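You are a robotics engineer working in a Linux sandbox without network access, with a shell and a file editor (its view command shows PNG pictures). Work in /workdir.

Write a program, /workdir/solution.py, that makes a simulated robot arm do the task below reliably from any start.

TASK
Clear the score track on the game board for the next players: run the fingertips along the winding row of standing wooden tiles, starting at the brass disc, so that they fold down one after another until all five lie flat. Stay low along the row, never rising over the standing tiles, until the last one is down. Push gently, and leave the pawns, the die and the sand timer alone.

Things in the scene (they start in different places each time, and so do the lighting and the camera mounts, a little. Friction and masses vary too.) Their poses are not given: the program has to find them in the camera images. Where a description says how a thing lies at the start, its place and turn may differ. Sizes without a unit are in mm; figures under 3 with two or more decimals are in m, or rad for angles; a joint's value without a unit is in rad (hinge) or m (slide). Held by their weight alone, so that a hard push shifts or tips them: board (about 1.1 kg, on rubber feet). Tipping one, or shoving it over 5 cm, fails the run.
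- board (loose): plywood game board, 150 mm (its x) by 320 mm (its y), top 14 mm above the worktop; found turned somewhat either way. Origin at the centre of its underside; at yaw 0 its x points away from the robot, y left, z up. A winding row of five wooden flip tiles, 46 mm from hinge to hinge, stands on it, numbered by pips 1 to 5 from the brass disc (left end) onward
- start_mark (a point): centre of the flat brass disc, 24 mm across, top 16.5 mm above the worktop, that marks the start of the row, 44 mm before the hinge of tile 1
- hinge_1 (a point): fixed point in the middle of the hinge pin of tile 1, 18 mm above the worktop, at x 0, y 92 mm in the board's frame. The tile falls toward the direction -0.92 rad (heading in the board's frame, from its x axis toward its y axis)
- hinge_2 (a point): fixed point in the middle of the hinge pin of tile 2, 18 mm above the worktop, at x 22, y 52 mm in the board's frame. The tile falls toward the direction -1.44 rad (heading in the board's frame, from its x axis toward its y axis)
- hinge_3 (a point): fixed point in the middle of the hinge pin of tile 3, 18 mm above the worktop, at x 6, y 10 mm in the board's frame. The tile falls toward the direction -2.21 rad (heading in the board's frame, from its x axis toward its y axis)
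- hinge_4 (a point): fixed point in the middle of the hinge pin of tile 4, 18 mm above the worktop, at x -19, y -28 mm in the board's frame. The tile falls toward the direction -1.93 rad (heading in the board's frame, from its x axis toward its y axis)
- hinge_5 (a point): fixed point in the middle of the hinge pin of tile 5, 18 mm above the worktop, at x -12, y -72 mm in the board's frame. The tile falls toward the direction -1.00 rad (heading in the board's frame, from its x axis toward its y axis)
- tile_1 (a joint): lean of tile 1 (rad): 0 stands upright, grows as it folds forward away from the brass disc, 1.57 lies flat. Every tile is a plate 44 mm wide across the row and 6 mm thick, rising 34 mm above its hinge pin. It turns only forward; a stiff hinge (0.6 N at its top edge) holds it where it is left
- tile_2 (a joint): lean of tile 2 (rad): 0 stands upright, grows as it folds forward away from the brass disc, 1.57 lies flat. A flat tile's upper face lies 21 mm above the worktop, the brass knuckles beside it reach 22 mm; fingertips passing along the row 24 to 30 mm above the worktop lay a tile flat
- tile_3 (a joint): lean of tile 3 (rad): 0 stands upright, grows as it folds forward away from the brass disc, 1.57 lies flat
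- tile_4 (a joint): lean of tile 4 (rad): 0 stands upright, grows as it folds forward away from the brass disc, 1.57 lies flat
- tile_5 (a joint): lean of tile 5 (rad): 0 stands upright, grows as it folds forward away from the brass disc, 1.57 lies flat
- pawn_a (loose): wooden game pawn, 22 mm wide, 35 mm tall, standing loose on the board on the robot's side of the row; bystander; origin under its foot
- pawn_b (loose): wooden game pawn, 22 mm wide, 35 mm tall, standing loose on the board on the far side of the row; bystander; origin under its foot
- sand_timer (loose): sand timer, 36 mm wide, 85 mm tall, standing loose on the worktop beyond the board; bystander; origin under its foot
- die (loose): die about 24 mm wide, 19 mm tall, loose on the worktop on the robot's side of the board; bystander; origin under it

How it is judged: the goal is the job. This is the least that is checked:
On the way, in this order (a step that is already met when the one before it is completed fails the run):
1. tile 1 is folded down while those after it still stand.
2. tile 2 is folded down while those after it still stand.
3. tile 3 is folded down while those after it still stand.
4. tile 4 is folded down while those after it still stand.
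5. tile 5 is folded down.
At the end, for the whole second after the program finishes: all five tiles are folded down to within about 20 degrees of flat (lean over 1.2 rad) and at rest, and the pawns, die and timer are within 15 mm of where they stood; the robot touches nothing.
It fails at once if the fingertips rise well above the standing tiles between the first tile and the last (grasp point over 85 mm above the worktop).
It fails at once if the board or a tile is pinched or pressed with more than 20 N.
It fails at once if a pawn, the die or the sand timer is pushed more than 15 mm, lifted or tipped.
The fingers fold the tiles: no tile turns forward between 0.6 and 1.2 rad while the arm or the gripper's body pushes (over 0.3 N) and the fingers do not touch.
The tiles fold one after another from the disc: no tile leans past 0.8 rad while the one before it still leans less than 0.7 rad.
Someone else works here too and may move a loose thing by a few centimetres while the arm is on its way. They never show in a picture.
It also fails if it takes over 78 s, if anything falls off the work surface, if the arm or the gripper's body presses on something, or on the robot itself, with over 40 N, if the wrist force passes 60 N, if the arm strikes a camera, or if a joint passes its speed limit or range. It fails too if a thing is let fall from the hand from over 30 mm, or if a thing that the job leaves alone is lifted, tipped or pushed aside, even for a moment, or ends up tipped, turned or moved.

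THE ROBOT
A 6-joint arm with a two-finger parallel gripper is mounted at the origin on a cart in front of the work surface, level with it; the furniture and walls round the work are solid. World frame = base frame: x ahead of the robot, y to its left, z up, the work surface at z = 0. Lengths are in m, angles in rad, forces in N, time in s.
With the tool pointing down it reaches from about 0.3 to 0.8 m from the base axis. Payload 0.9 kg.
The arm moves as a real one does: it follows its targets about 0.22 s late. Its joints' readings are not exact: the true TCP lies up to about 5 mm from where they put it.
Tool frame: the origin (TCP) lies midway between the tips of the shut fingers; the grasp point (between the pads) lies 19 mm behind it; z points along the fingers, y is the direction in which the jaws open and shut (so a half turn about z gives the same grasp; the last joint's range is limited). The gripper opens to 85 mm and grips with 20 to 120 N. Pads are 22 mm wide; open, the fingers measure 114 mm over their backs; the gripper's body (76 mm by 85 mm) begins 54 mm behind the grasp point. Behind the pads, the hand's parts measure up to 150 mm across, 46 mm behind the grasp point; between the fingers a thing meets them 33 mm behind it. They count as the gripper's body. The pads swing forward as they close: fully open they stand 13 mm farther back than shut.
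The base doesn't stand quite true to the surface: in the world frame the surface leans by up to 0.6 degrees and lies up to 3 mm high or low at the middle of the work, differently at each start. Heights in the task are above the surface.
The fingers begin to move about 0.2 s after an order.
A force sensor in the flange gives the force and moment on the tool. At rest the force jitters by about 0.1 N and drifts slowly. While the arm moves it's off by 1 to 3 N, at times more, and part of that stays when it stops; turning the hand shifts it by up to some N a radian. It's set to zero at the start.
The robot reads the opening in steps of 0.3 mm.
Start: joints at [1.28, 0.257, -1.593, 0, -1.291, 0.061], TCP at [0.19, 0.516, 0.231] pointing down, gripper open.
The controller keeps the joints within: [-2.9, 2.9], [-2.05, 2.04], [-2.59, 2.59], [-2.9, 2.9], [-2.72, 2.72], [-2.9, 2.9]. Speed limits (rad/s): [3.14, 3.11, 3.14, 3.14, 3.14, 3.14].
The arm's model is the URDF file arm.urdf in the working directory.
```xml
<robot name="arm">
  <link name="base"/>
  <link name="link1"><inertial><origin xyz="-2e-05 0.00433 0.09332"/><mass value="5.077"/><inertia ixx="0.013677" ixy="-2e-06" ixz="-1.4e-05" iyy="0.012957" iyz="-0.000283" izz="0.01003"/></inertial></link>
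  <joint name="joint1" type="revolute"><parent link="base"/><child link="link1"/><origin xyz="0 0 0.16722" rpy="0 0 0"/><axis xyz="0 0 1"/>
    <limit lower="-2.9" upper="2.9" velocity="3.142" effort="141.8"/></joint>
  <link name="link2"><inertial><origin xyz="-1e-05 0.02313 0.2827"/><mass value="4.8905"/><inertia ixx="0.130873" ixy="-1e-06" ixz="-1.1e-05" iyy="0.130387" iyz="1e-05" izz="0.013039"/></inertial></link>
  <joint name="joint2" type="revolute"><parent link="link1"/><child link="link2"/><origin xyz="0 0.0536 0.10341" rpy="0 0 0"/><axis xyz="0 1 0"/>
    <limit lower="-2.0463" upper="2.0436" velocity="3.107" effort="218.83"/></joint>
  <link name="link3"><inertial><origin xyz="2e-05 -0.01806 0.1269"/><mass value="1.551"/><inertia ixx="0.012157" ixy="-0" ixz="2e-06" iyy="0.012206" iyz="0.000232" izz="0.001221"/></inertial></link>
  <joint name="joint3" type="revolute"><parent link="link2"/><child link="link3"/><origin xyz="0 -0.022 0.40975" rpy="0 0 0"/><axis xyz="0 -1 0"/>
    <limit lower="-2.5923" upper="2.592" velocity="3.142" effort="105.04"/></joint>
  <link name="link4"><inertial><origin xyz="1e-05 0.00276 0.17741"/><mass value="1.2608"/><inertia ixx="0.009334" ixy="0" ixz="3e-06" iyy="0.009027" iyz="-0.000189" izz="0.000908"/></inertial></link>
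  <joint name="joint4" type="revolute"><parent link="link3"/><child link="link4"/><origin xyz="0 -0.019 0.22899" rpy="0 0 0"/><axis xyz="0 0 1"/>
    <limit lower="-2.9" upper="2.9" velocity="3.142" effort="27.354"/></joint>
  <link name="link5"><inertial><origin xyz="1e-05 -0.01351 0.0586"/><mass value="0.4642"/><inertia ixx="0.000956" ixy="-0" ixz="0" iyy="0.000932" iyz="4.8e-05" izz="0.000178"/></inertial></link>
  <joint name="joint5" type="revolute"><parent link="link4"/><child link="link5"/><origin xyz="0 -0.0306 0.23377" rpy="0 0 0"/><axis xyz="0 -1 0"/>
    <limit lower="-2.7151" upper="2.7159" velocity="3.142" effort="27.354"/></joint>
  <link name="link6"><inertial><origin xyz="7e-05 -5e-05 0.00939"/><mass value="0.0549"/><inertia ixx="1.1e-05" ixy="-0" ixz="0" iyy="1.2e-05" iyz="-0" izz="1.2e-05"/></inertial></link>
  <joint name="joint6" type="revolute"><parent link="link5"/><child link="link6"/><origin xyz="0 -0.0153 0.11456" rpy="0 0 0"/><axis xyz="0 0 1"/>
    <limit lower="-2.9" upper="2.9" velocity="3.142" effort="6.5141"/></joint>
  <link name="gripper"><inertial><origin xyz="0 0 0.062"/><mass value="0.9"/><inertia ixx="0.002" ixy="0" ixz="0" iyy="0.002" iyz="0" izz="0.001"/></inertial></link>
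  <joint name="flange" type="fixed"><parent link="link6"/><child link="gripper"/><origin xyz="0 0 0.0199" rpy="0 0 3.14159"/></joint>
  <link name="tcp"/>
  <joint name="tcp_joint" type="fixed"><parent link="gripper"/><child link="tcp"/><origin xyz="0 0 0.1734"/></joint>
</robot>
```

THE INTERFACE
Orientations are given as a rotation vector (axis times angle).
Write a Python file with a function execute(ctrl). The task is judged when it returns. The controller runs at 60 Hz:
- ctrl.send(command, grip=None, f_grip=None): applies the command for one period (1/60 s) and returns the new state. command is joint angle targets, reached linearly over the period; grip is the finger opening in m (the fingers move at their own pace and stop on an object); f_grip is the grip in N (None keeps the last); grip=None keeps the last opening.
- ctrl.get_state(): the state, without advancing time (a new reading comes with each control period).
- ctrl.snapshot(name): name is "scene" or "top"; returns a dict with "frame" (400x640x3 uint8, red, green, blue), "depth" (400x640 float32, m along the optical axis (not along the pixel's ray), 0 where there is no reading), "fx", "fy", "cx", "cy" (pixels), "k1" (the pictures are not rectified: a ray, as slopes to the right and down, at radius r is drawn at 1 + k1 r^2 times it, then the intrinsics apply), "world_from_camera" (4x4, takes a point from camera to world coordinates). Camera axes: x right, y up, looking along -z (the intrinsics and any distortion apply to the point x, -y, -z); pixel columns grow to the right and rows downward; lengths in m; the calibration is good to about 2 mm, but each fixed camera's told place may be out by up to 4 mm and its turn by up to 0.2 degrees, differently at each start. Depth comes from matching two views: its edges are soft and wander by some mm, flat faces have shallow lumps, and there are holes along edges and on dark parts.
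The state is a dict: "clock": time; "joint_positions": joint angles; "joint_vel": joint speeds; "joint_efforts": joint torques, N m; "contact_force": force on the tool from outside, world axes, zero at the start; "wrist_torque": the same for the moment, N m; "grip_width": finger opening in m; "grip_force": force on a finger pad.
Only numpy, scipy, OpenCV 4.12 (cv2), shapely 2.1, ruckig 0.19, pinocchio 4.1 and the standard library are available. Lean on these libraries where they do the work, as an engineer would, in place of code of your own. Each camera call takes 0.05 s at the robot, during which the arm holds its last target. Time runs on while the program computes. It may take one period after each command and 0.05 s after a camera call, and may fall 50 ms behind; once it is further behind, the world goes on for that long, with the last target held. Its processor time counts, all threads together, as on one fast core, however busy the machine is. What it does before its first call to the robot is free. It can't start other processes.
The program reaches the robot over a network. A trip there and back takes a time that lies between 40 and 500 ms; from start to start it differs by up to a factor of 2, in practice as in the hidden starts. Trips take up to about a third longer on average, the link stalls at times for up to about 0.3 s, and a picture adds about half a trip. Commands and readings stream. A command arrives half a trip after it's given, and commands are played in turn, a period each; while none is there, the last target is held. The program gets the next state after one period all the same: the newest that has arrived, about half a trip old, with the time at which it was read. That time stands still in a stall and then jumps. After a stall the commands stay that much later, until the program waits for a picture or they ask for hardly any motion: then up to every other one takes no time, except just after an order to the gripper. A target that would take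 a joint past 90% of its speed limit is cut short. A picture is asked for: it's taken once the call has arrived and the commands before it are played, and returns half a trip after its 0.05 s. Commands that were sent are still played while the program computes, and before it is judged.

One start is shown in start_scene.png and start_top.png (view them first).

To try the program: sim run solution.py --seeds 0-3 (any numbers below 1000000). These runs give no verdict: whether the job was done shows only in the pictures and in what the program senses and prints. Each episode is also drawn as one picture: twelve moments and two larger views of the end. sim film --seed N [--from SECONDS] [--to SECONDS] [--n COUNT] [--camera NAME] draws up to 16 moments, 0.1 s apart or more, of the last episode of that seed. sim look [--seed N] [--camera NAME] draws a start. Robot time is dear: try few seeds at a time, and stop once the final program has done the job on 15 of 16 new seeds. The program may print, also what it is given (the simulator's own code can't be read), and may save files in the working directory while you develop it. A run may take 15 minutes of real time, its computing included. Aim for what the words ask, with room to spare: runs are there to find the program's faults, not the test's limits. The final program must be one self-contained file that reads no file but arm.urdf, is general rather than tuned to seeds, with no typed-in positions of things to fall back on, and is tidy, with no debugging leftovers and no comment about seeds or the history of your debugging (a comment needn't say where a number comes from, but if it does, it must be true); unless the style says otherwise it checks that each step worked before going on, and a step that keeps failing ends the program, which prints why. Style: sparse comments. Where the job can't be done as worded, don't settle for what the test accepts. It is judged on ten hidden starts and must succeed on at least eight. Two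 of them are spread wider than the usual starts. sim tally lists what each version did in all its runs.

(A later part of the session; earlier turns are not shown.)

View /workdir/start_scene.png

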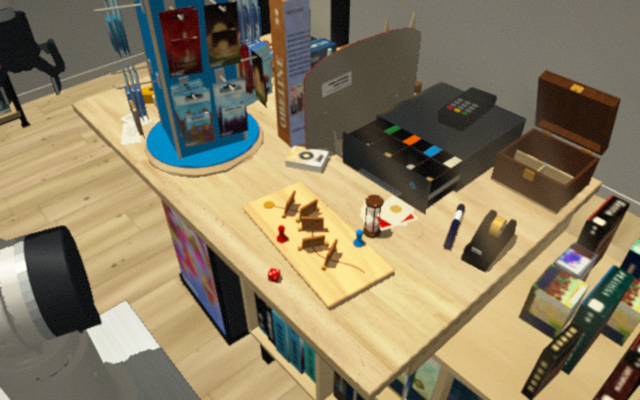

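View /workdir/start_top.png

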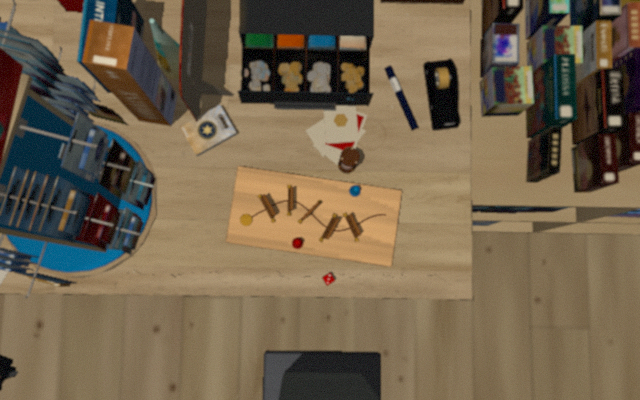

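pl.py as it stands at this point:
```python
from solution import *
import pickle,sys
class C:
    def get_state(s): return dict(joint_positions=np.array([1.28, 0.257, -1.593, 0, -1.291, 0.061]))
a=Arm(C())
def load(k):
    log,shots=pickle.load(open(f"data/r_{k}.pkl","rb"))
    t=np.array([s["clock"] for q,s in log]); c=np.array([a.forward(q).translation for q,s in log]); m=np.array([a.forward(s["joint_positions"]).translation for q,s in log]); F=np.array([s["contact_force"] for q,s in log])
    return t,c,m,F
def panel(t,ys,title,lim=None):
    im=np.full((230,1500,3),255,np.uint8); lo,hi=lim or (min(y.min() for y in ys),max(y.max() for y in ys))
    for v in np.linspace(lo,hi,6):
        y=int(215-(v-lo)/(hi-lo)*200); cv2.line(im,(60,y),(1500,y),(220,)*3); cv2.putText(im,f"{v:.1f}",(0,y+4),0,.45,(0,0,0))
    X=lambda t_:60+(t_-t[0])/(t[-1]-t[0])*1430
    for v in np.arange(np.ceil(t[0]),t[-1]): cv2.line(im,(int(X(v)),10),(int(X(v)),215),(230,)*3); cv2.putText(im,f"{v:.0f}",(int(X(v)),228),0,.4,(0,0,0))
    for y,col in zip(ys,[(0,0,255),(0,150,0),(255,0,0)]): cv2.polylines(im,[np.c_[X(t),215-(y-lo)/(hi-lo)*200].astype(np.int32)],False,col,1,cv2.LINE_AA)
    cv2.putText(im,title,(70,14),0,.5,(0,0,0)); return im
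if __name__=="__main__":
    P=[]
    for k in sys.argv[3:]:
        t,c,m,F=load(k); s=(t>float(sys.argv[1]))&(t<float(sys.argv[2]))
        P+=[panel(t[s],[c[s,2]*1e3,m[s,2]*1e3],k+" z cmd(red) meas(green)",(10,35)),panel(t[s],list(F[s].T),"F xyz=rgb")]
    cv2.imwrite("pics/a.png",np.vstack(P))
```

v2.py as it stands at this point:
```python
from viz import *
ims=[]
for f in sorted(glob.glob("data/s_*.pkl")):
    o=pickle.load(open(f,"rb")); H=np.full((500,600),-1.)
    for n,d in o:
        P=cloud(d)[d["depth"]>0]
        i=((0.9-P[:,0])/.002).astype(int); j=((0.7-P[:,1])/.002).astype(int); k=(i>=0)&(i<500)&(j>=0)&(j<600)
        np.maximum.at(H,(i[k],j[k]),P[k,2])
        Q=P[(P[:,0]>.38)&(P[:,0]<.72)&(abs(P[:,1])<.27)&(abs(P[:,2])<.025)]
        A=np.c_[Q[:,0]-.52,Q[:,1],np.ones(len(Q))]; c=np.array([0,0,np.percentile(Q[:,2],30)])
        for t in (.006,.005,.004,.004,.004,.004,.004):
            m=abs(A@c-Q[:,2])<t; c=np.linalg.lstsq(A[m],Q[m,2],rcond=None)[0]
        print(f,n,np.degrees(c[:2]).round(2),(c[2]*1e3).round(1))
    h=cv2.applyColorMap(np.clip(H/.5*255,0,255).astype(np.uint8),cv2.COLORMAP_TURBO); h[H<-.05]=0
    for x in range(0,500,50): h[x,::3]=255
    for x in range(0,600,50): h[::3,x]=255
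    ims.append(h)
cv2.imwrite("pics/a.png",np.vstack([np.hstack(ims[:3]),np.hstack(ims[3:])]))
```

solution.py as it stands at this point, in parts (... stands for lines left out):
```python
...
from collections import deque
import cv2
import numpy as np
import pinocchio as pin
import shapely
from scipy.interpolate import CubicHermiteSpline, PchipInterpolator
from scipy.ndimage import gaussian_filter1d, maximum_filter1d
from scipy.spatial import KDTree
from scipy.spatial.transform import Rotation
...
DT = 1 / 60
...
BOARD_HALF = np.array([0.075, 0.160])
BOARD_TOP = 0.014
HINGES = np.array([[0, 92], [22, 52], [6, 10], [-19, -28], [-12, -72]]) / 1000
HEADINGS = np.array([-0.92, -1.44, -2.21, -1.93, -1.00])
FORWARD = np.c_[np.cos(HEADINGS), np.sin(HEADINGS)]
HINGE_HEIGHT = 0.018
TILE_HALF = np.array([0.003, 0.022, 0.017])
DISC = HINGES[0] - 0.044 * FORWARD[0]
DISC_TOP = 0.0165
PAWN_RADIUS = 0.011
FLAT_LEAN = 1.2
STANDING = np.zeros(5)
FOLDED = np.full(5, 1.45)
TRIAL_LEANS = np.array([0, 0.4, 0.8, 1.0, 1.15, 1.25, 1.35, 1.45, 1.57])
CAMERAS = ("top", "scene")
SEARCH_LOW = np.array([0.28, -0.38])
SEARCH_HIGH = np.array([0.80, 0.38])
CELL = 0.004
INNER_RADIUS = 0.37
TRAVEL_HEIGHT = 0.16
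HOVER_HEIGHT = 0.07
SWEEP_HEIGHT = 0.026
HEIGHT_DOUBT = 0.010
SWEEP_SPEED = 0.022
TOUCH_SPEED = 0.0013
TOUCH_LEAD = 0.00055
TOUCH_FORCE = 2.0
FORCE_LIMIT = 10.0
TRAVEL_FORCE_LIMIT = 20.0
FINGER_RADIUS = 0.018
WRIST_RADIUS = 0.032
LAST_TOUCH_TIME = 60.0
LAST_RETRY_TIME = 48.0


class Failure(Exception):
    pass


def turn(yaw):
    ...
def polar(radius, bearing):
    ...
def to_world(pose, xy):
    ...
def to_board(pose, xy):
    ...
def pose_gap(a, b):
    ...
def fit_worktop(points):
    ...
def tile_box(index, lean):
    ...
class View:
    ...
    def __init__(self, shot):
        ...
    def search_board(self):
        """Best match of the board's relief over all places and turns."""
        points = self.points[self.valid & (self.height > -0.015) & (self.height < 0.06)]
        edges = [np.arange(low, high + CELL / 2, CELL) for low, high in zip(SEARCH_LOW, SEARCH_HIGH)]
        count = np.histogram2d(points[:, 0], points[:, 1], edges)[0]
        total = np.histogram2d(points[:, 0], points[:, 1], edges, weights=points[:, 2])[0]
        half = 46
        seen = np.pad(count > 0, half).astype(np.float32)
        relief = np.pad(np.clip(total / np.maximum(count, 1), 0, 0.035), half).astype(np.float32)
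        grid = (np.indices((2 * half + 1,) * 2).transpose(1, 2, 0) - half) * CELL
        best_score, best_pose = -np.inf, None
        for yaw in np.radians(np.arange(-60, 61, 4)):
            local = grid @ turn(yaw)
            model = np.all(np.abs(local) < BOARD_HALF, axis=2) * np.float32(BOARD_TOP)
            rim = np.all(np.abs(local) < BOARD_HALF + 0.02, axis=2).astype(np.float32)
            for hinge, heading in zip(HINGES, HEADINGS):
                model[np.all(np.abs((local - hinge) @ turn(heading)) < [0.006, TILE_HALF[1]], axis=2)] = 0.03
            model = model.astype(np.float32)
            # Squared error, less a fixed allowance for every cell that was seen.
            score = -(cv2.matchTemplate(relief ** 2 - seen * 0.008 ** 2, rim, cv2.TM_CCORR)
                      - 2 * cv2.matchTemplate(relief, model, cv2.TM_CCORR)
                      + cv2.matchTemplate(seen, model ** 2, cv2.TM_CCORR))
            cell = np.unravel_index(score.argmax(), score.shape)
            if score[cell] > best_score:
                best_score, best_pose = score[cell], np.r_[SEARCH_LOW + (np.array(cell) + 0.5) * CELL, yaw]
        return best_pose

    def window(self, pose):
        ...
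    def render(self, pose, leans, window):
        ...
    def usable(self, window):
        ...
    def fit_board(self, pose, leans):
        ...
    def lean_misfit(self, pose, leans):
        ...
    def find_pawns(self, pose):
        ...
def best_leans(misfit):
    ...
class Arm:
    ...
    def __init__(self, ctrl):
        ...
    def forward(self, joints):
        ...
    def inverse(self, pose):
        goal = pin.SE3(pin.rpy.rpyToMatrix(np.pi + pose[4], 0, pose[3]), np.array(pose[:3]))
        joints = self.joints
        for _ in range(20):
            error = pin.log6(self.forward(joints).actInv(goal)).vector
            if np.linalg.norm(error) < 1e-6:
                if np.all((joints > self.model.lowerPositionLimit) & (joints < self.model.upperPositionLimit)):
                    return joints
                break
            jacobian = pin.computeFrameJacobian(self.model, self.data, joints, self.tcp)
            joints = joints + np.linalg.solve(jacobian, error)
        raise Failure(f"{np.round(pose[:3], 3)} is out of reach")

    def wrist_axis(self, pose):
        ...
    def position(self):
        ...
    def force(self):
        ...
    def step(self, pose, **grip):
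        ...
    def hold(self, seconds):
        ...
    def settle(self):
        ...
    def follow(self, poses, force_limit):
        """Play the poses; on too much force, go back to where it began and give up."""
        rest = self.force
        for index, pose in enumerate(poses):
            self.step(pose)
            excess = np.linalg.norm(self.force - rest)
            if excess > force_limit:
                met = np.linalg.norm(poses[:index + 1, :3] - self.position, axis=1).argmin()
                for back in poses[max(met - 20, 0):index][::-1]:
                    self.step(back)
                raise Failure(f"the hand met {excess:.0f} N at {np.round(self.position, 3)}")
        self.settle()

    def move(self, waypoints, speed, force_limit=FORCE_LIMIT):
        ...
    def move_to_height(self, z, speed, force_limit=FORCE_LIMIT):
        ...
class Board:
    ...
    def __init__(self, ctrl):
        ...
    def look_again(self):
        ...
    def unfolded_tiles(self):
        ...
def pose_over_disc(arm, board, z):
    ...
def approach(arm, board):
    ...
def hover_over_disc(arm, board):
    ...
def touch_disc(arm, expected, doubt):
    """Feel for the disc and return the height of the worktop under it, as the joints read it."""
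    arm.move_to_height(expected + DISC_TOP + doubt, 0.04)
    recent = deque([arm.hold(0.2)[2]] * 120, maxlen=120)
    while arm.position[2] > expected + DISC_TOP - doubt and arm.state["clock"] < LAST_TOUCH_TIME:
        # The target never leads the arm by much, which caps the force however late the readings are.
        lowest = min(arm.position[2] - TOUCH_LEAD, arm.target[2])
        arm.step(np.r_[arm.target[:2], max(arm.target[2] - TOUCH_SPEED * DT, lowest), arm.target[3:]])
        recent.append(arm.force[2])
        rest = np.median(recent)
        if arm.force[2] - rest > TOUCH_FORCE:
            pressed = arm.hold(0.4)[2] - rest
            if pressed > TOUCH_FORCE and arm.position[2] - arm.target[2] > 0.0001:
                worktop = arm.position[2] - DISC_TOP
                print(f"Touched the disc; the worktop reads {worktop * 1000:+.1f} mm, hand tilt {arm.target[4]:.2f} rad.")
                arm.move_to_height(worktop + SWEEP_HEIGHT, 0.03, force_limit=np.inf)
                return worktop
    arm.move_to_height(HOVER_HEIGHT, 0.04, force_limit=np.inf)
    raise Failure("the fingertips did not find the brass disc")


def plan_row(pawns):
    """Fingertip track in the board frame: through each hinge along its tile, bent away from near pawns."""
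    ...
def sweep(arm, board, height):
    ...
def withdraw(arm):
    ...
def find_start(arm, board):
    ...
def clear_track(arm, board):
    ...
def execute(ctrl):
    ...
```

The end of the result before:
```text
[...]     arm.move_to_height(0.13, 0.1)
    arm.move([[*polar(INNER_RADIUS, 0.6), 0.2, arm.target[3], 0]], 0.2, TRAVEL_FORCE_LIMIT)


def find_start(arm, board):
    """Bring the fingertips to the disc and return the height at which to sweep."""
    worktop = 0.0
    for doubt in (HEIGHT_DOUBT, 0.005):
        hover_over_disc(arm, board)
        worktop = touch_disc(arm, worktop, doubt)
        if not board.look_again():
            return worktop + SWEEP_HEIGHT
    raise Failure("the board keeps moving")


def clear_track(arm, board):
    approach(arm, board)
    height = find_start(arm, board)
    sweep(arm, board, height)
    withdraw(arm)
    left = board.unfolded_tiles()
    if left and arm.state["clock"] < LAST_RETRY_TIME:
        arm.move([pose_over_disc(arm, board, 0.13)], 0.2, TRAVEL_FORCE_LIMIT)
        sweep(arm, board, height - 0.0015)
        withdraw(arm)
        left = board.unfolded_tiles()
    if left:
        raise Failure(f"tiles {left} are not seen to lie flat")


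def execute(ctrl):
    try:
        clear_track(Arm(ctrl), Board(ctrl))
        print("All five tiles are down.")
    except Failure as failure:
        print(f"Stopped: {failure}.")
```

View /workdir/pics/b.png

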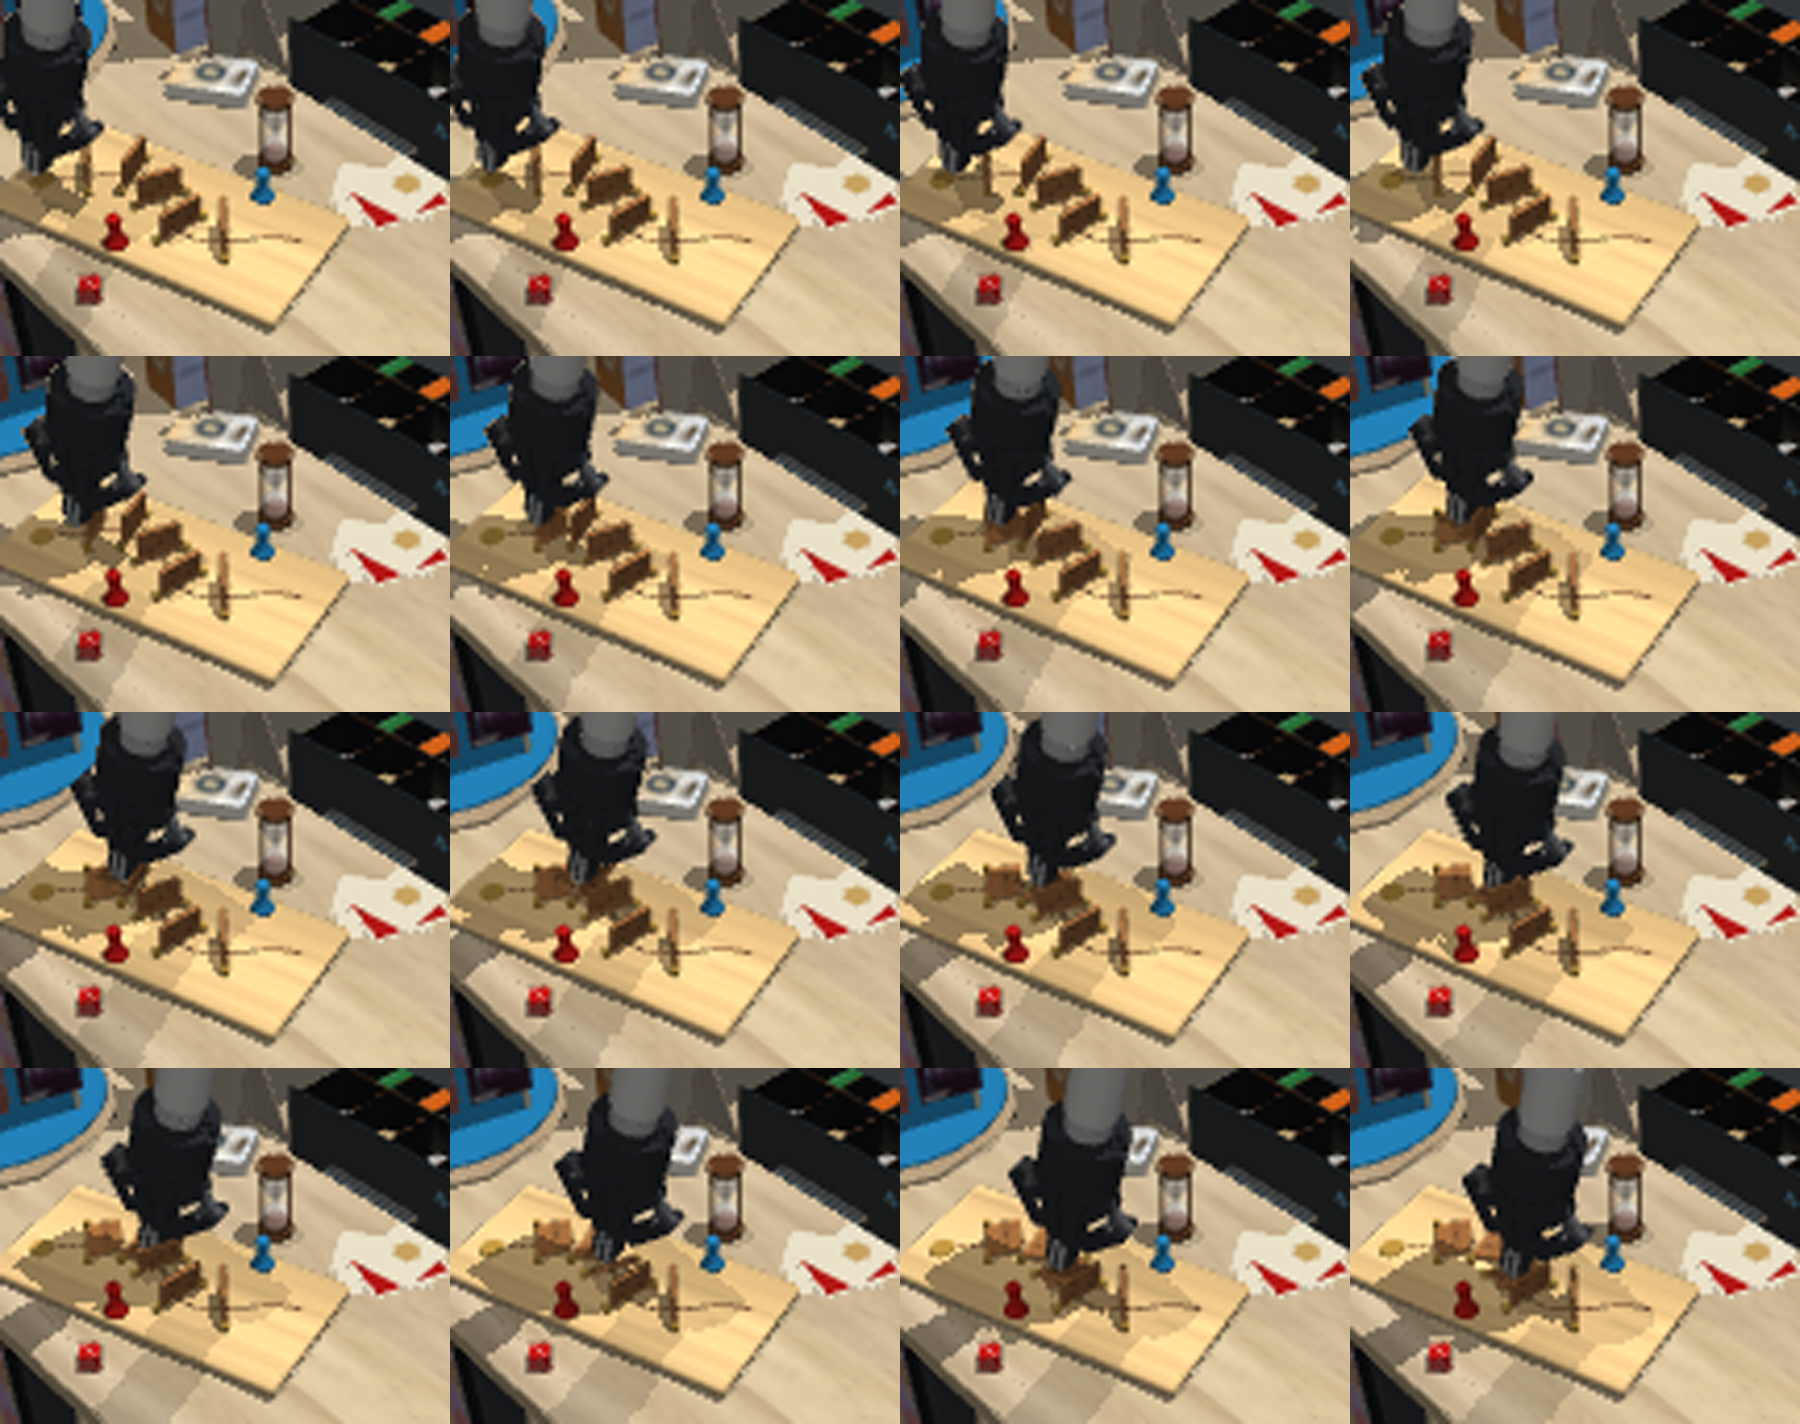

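```bash
cd /workdir; python3 - <<'E'
s=open('solution.py').read()
def R(a,b):
    global s
    assert s.count(a)==1,a
    s=s.replace(a,b)
a=s.index("        rest = np.median(recent)"); b=s.index("    arm.move_to_height(HOVER_HEIGHT, 0.04")
s=s[:a]+'''        rest = np.median(recent)
        if arm.force[2] - rest < TOUCH_FORCE:
            continue
        arm.hold(0.7)
        force = arm.hold(0.2)[2]
        held_up = arm.position[2] - arm.target[2] > 0.00015
        if held_up and force - rest > TOUCH_FORCE:
            worktop = arm.position[2] - DISC_TOP
            print(f"Touched the disc; the worktop reads {worktop * 1000:+.1f} mm.")
            arm.move_to_height(worktop + SWEEP_HEIGHT, 0.03, force_limit=np.inf)
            return worktop
        if not held_up:
            recent.extend([force] * recent.maxlen)
'''+s[b:]
R("joints = joints + np.linalg.solve(jacobian, error)","change = np.linalg.solve(jacobian, error)\n            joints = joints + change / max(1, np.abs(change).max() / 0.3)")
R("on too much force, go back to where it began and give up.","on too much force, back out along them and give up.")
R('''            model = np.all(np.abs(local) < BOARD_HALF, axis=2) * np.float32(BOARD_TOP)
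''','''            model = np.all(np.abs(local) < BOARD_HALF, axis=2).astype(np.float32) * np.float32(BOARD_TOP)
''')
R("            model = model.astype(np.float32)\n","")
R("LAST_RETRY_TIME = 48.0","LAST_RETRY_TIME = 47.0")
R("LAST_TOUCH_TIME = 60.0","LAST_TOUCH_TIME = 55.0")
open('solution.py','w').write(s)
E
python3 - <<'E'
from pl import *
Q=np.array([a.inverse([x,y,z,w,t]) for x in np.linspace(.36,.68,5) for y in np.linspace(-.3,.3,7) for z in(.016,.16) for w in(-1,0,1) for t in(0,.3)])
print(Q.min(0).round(2),Q.max(0).round(2))
E
cp solution.py dev2.py; cat >> dev2.py <<'E'

_execute=execute
class _Fake:
    def __init__(s,c): s.c=c; s.n=0
    def get_state(s): return s.c.get_state()
    def send(s,q,**k): return s.c.send(q,**k)
    def snapshot(s,n):
        d=dict(s.c.snapshot(n)); s.n+=1
        if s.n<=3:
            T=d["world_from_camera"].copy(); T[:2,3]+=[0.02,0.0]; d["world_from_camera"]=T
        return d
def execute(ctrl): _execute(_Fake(ctrl))
E
cp solution.py dev3.py; cat >> dev3.py <<'E'

_u=Board.unfolded_tiles; _n=[]
def _f(s):
    r=_u(s); _n.append(1); print("clock",s.ctrl.get_state()["clock"]); return [3] if len(_n)==1 else r
Board.unfolded_tiles=_f
E
sim run dev2.py --seeds 62; sim run dev3.py --seeds 28
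```

```text
[-0.82 -0.32 -2.46 -0.19 -1.89 -1.62] [ 0.81  1.2  -0.42  0.47 -0.35  1.98]
seed 62: ran (63.22 s, 2.52 s of it while the program computed)
  peaks (forces smoothed over 0.04 s; joint_speed as a share of its limit): {'wrist_N': 7.94, 'joint_speed': 0.27}
  printed:
    Board at x, y, yaw = [ 0.524 -0.075 -0.136].
    Touched the disc; the worktop reads -0.9 mm.
    The board has been moved to [ 0.504 -0.075 -0.128].
    Touched the disc; the worktop reads +1.3 mm.
    Tile leans seen: [1.57 1.35 1.45 1.45 1.35] rad.
    All five tiles are down.
seed 62 drawn, picture: /workdir/pics/film_21_62.png
1 run
seed 28: ran (65.53 s, 1.74 s of it while the program computed)
  peaks (forces smoothed over 0.04 s; joint_speed as a share of its limit): {'wrist_N': 6.84, 'joint_speed': 0.33}
  printed:
    Board at x, y, yaw = [0.488 0.132 0.29 ].
    Touched the disc; the worktop reads +4.0 mm.
    Tile leans seen: [1.57 1.45 1.45 1.45 1.45] rad.
    clock 39.4917
    Tile leans seen: [1.57 1.45 1.57 1.45 1.57] rad.
    clock 64.1
    All five tiles are down.
seed 28 drawn, picture: /workdir/pics/film_22_28.png
1 run
```

```bash
cd /workdir; sim run solution.py --seeds 100-107 | tee f1.txt | grep -v drawn
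```

```text
seed 100: ran (50.71 s, 1.48 s of it while the program computed)
  peaks (forces smoothed over 0.04 s; joint_speed as a share of its limit): {'wrist_N': 6.94, 'joint_speed': 0.26}
  printed:
    Board at x, y, yaw = [ 0.514 -0.048 -0.679].
    Touched the disc; the worktop reads -1.0 mm.
    Tile leans seen: [1.45 1.35 1.45 1.45 1.45] rad.
    All five tiles are down.
seed 101: ran (54.7 s, 1.56 s of it while the program computed)
  peaks (forces smoothed over 0.04 s; joint_speed as a share of its limit): {'wrist_N': 7.36, 'joint_speed': 0.27}
  printed:
    Board at x, y, yaw = [ 0.521 -0.053 -0.281].
    Touched the disc; the worktop reads -2.0 mm.
    Tile leans seen: [1.35 1.57 1.45 1.57 1.57] rad.
    All five tiles are down.
seed 102: ran (54.08 s, 1.5 s of it while the program computed)
  peaks (forces smoothed over 0.04 s; joint_speed as a share of its limit): {'wrist_N': 9.06, 'joint_speed': 0.28}
  printed:
    Board at x, y, yaw = [0.497 0.085 0.472].
    Touched the disc; the worktop reads -1.3 mm.
    Tile leans seen: [1.45 1.57 1.35 1.45 1.45] rad.
    All five tiles are down.
seed 103: ran (49.83 s, 1.56 s of it while the program computed)
  peaks (forces smoothed over 0.04 s; joint_speed as a share of its limit): {'wrist_N': 8.81, 'joint_speed': 0.27}
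  printed:
    Board at x, y, yaw = [ 0.482 -0.032  0.121].
    Touched the disc; the worktop reads -2.9 mm.
    Tile leans seen: [1.45 1.57 1.45 1.45 1.45] rad.
    All five tiles are down.
seed 104: ran (48.08 s, 1.46 s of it while the program computed)
  peaks (forces smoothed over 0.04 s; joint_speed as a share of its limit): {'wrist_N': 7.5, 'joint_speed': 0.27}
  printed:
    Board at x, y, yaw = [0.526 0.037 0.096].
    Touched the disc; the worktop reads -0.1 mm.
    Tile leans seen: [1.35 1.57 1.45 1.35 1.45] rad.
    All five tiles are down.
seed 105: ran (46.01 s, 1.51 s of it while the program computed)
  peaks (forces smoothed over 0.04 s; joint_speed as a share of its limit): {'wrist_N': 8.19, 'joint_speed': 0.27}
  printed:
    Board at x, y, yaw = [0.494 0.001 0.064].
    Touched the disc; the worktop reads +2.7 mm.
    Tile leans seen: [1.57 1.57 1.45 1.45 1.57] rad.
    All five tiles are down.
seed 106: ran (50.57 s, 1.48 s of it while the program computed)
  peaks (forces smoothed over 0.04 s; joint_speed as a share of its limit): {'wrist_N': 7.76, 'joint_speed': 0.28}
  printed:
    Board at x, y, yaw = [ 0.544 -0.055  0.024].
    Touched the disc; the worktop reads -0.2 mm.
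    Tile leans seen: [1.57 1.45 1.57 1.57 1.57] rad.
    All five tiles are down.
seed 107: ran (47.75 s, 1.44 s of it while the program computed)
  peaks (forces smoothed over 0.04 s; joint_speed as a share of its limit): {'wrist_N': 8.44, 'joint_speed': 0.29}
  printed:
    Board at x, y, yaw = [0.537 0.033 0.611].
    Touched the disc; the worktop reads -0.5 mm.
    Tile leans seen: [1.45 1.57 1.45 1.35 1.45] rad.
    All five tiles are down.
8 run
```

```bash
cd /workdir; sim run solution.py --seeds 108-115 | tee f2.txt | grep -v drawn; python3 - <<'E'
import cv2,numpy as np,re
fs=re.findall(r"/\S+png",open("f1.txt").read()+open("f2.txt").read()); t=[]
for i,f in enumerate(fs):
    im=cv2.imread(f); a=cv2.resize(im[0:225,0:300][65:170,95:235],(300,225),interpolation=cv2.INTER_CUBIC); b=cv2.resize(im[675:1125,600:1200][130:340,190:470],(300,225),interpolation=cv2.INTER_CUBIC)
    cv2.putText(a,str(100+i),(5,215),0,.6,(0,255,255),2); t.append(np.hstack([a,b]))
t+=[t[0]*0]*2
cv2.imwrite("pics/a.png",np.vstack([np.hstack(t[i:i+3]) for i in range(0,18,3)]))
E
sim tally
```

View /workdir/pics/a.png

```text
seed 108: ran (44.33 s, 1.51 s of it while the program computed)
  peaks (forces smoothed over 0.04 s; joint_speed as a share of its limit): {'wrist_N': 6.72, 'joint_speed': 0.27}
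  printed:
    Board at x, y, yaw = [ 0.569 -0.004 -0.209].
    Touched the disc; the worktop reads +3.1 mm.
    Tile leans seen: [1.35 1.45 1.25 1.45 1.35] rad.
    All five tiles are down.
seed 109: ran (45.69 s, 1.57 s of it while the program computed)
  peaks (forces smoothed over 0.04 s; joint_speed as a share of its limit): {'wrist_N': 8.29, 'joint_speed': 0.27}
  printed:
    Board at x, y, yaw = [ 0.488 -0.047 -0.226].
    Touched the disc; the worktop reads +2.1 mm.
    Tile leans seen: [1.45 1.45 1.57 1.45 1.35] rad.
    All five tiles are down.
seed 110: ran (53.53 s, 1.56 s of it while the program computed)
  peaks (forces smoothed over 0.04 s; joint_speed as a share of its limit): {'wrist_N': 9.38, 'joint_speed': 0.28}
  printed:
    Board at x, y, yaw = [ 0.504 -0.021  0.316].
    Touched the disc; the worktop reads -0.4 mm.
    Tile leans seen: [1.45 1.45 1.57 1.57 1.45] rad.
    All five tiles are down.
seed 111: ran (45.0 s, 1.56 s of it while the program computed)
  peaks (forces smoothed over 0.04 s; joint_speed as a share of its limit): {'wrist_N': 7.98, 'joint_speed': 0.27}
  printed:
    Board at x, y, yaw = [ 0.496 -0.062 -0.067].
    Touched the disc; the worktop reads +2.0 mm.
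    Tile leans seen: [1.45 1.45 1.45 1.57 1.57] rad.
    All five tiles are down.
seed 112: ran (54.53 s, 1.54 s of it while the program computed)
  peaks (forces smoothed over 0.04 s; joint_speed as a share of its limit): {'wrist_N': 7.54, 'joint_speed': 0.26}
  printed:
    Board at x, y, yaw = [ 0.477  0.004 -0.301].
    Touched the disc; the worktop reads -3.2 mm.
    Tile leans seen: [1.57 1.45 1.57 1.45 1.57] rad.
    All five tiles are down.
seed 113: ran (50.04 s, 2.08 s of it while the program computed)
  peaks (forces smoothed over 0.04 s; joint_speed as a share of its limit): {'wrist_N': 8.08, 'joint_speed': 0.27}
  printed:
    Board at x, y, yaw = [ 0.49  -0.049 -0.095].
    Touched the disc; the worktop reads +2.3 mm.
    Tile leans seen: [1.35 1.45 1.45 1.45 1.35] rad.
    All five tiles are down.
seed 114: ran (49.97 s, 1.57 s of it while the program computed)
  peaks (forces smoothed over 0.04 s; joint_speed as a share of its limit): {'wrist_N': 8.99, 'joint_speed': 0.27}
  printed:
    Board at x, y, yaw = [ 0.498 -0.024  0.191].
    Touched the disc; the worktop reads -2.4 mm.
    Tile leans seen: [1.57 1.57 1.57 1.45 1.57] rad.
    All five tiles are down.
seed 115: ran (53.05 s, 1.48 s of it while the program computed)
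  peaks (forces smoothed over 0.04 s; joint_speed as a share of its limit): {'wrist_N': 9.69, 'joint_speed': 0.28}
  printed:
    Board at x, y, yaw = [ 0.506 -0.022  0.573].
    Touched the disc; the worktop reads -1.0 mm.
    Tile leans seen: [1.45 1.57 1.45 1.57 1.45] rad.
    All five tiles are down.
8 run
version 1, grab.py: 6 runs, on seeds 0-5; peak wrist force 0 N, highest fall 0 mm, largest shift of a thing to be left alone 0 mm
version 2, dev.py: 2 runs, on seeds 0-1; peak wrist force 14 N, highest fall 0 mm, largest shift of a thing to be left alone 0 mm
version 3, dev.py: 2 runs, on seeds 0,5; peak wrist force 9 N, highest fall 0 mm, largest shift of a thing to be left alone 0 mm
version 4, dev.py: 6 runs, on seeds 10-15; peak wrist force 10 N, highest fall 0 mm, largest shift of a thing to be left alone 0 mm
version 5, dev.py: 3 runs, on seeds 13,28,59; peak wrist force 7 N, highest fall 0 mm, largest shift of a thing to be left alone 0 mm
version 6, dev2.py: 1 runs, on seeds 45; peak wrist force 8 N, highest fall 0 mm, largest shift of a thing to be left alone 0 mm
version 7, dev2.py: 1 runs, on seeds 62; peak wrist force 8 N, highest fall 0 mm, largest shift of a thing to be left alone 0 mm
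version 8, dev3.py: 1 runs, on seeds 28; peak wrist force 7 N, highest fall 0 mm, largest shift of a thing to be left alone 0 mm
version 9, solution.py as it stands: 16 runs, on seeds 100-115; peak wrist force 10 N, highest fall 0 mm, largest shift of a thing to be left alone 0 mm
```

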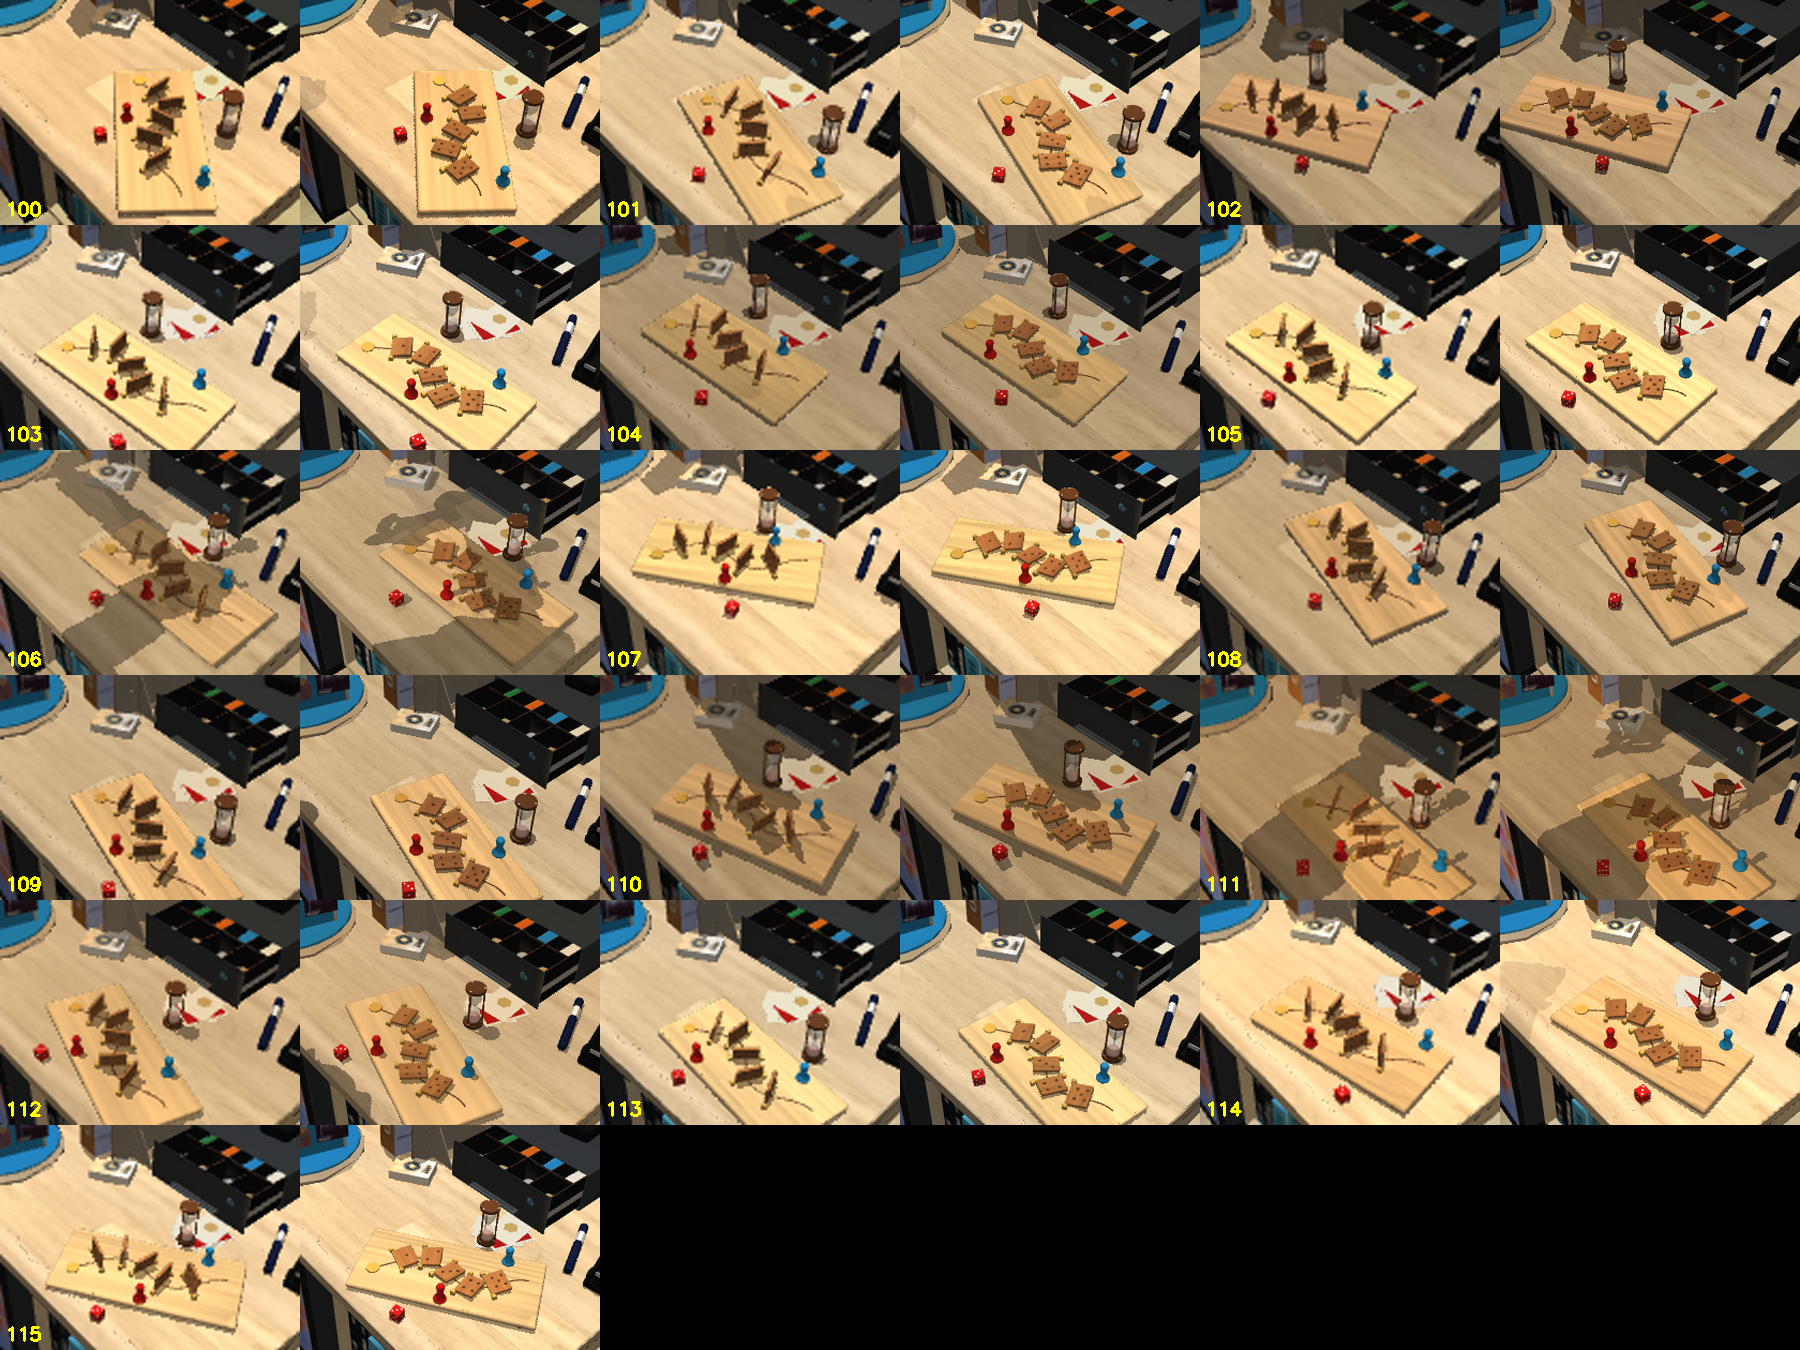

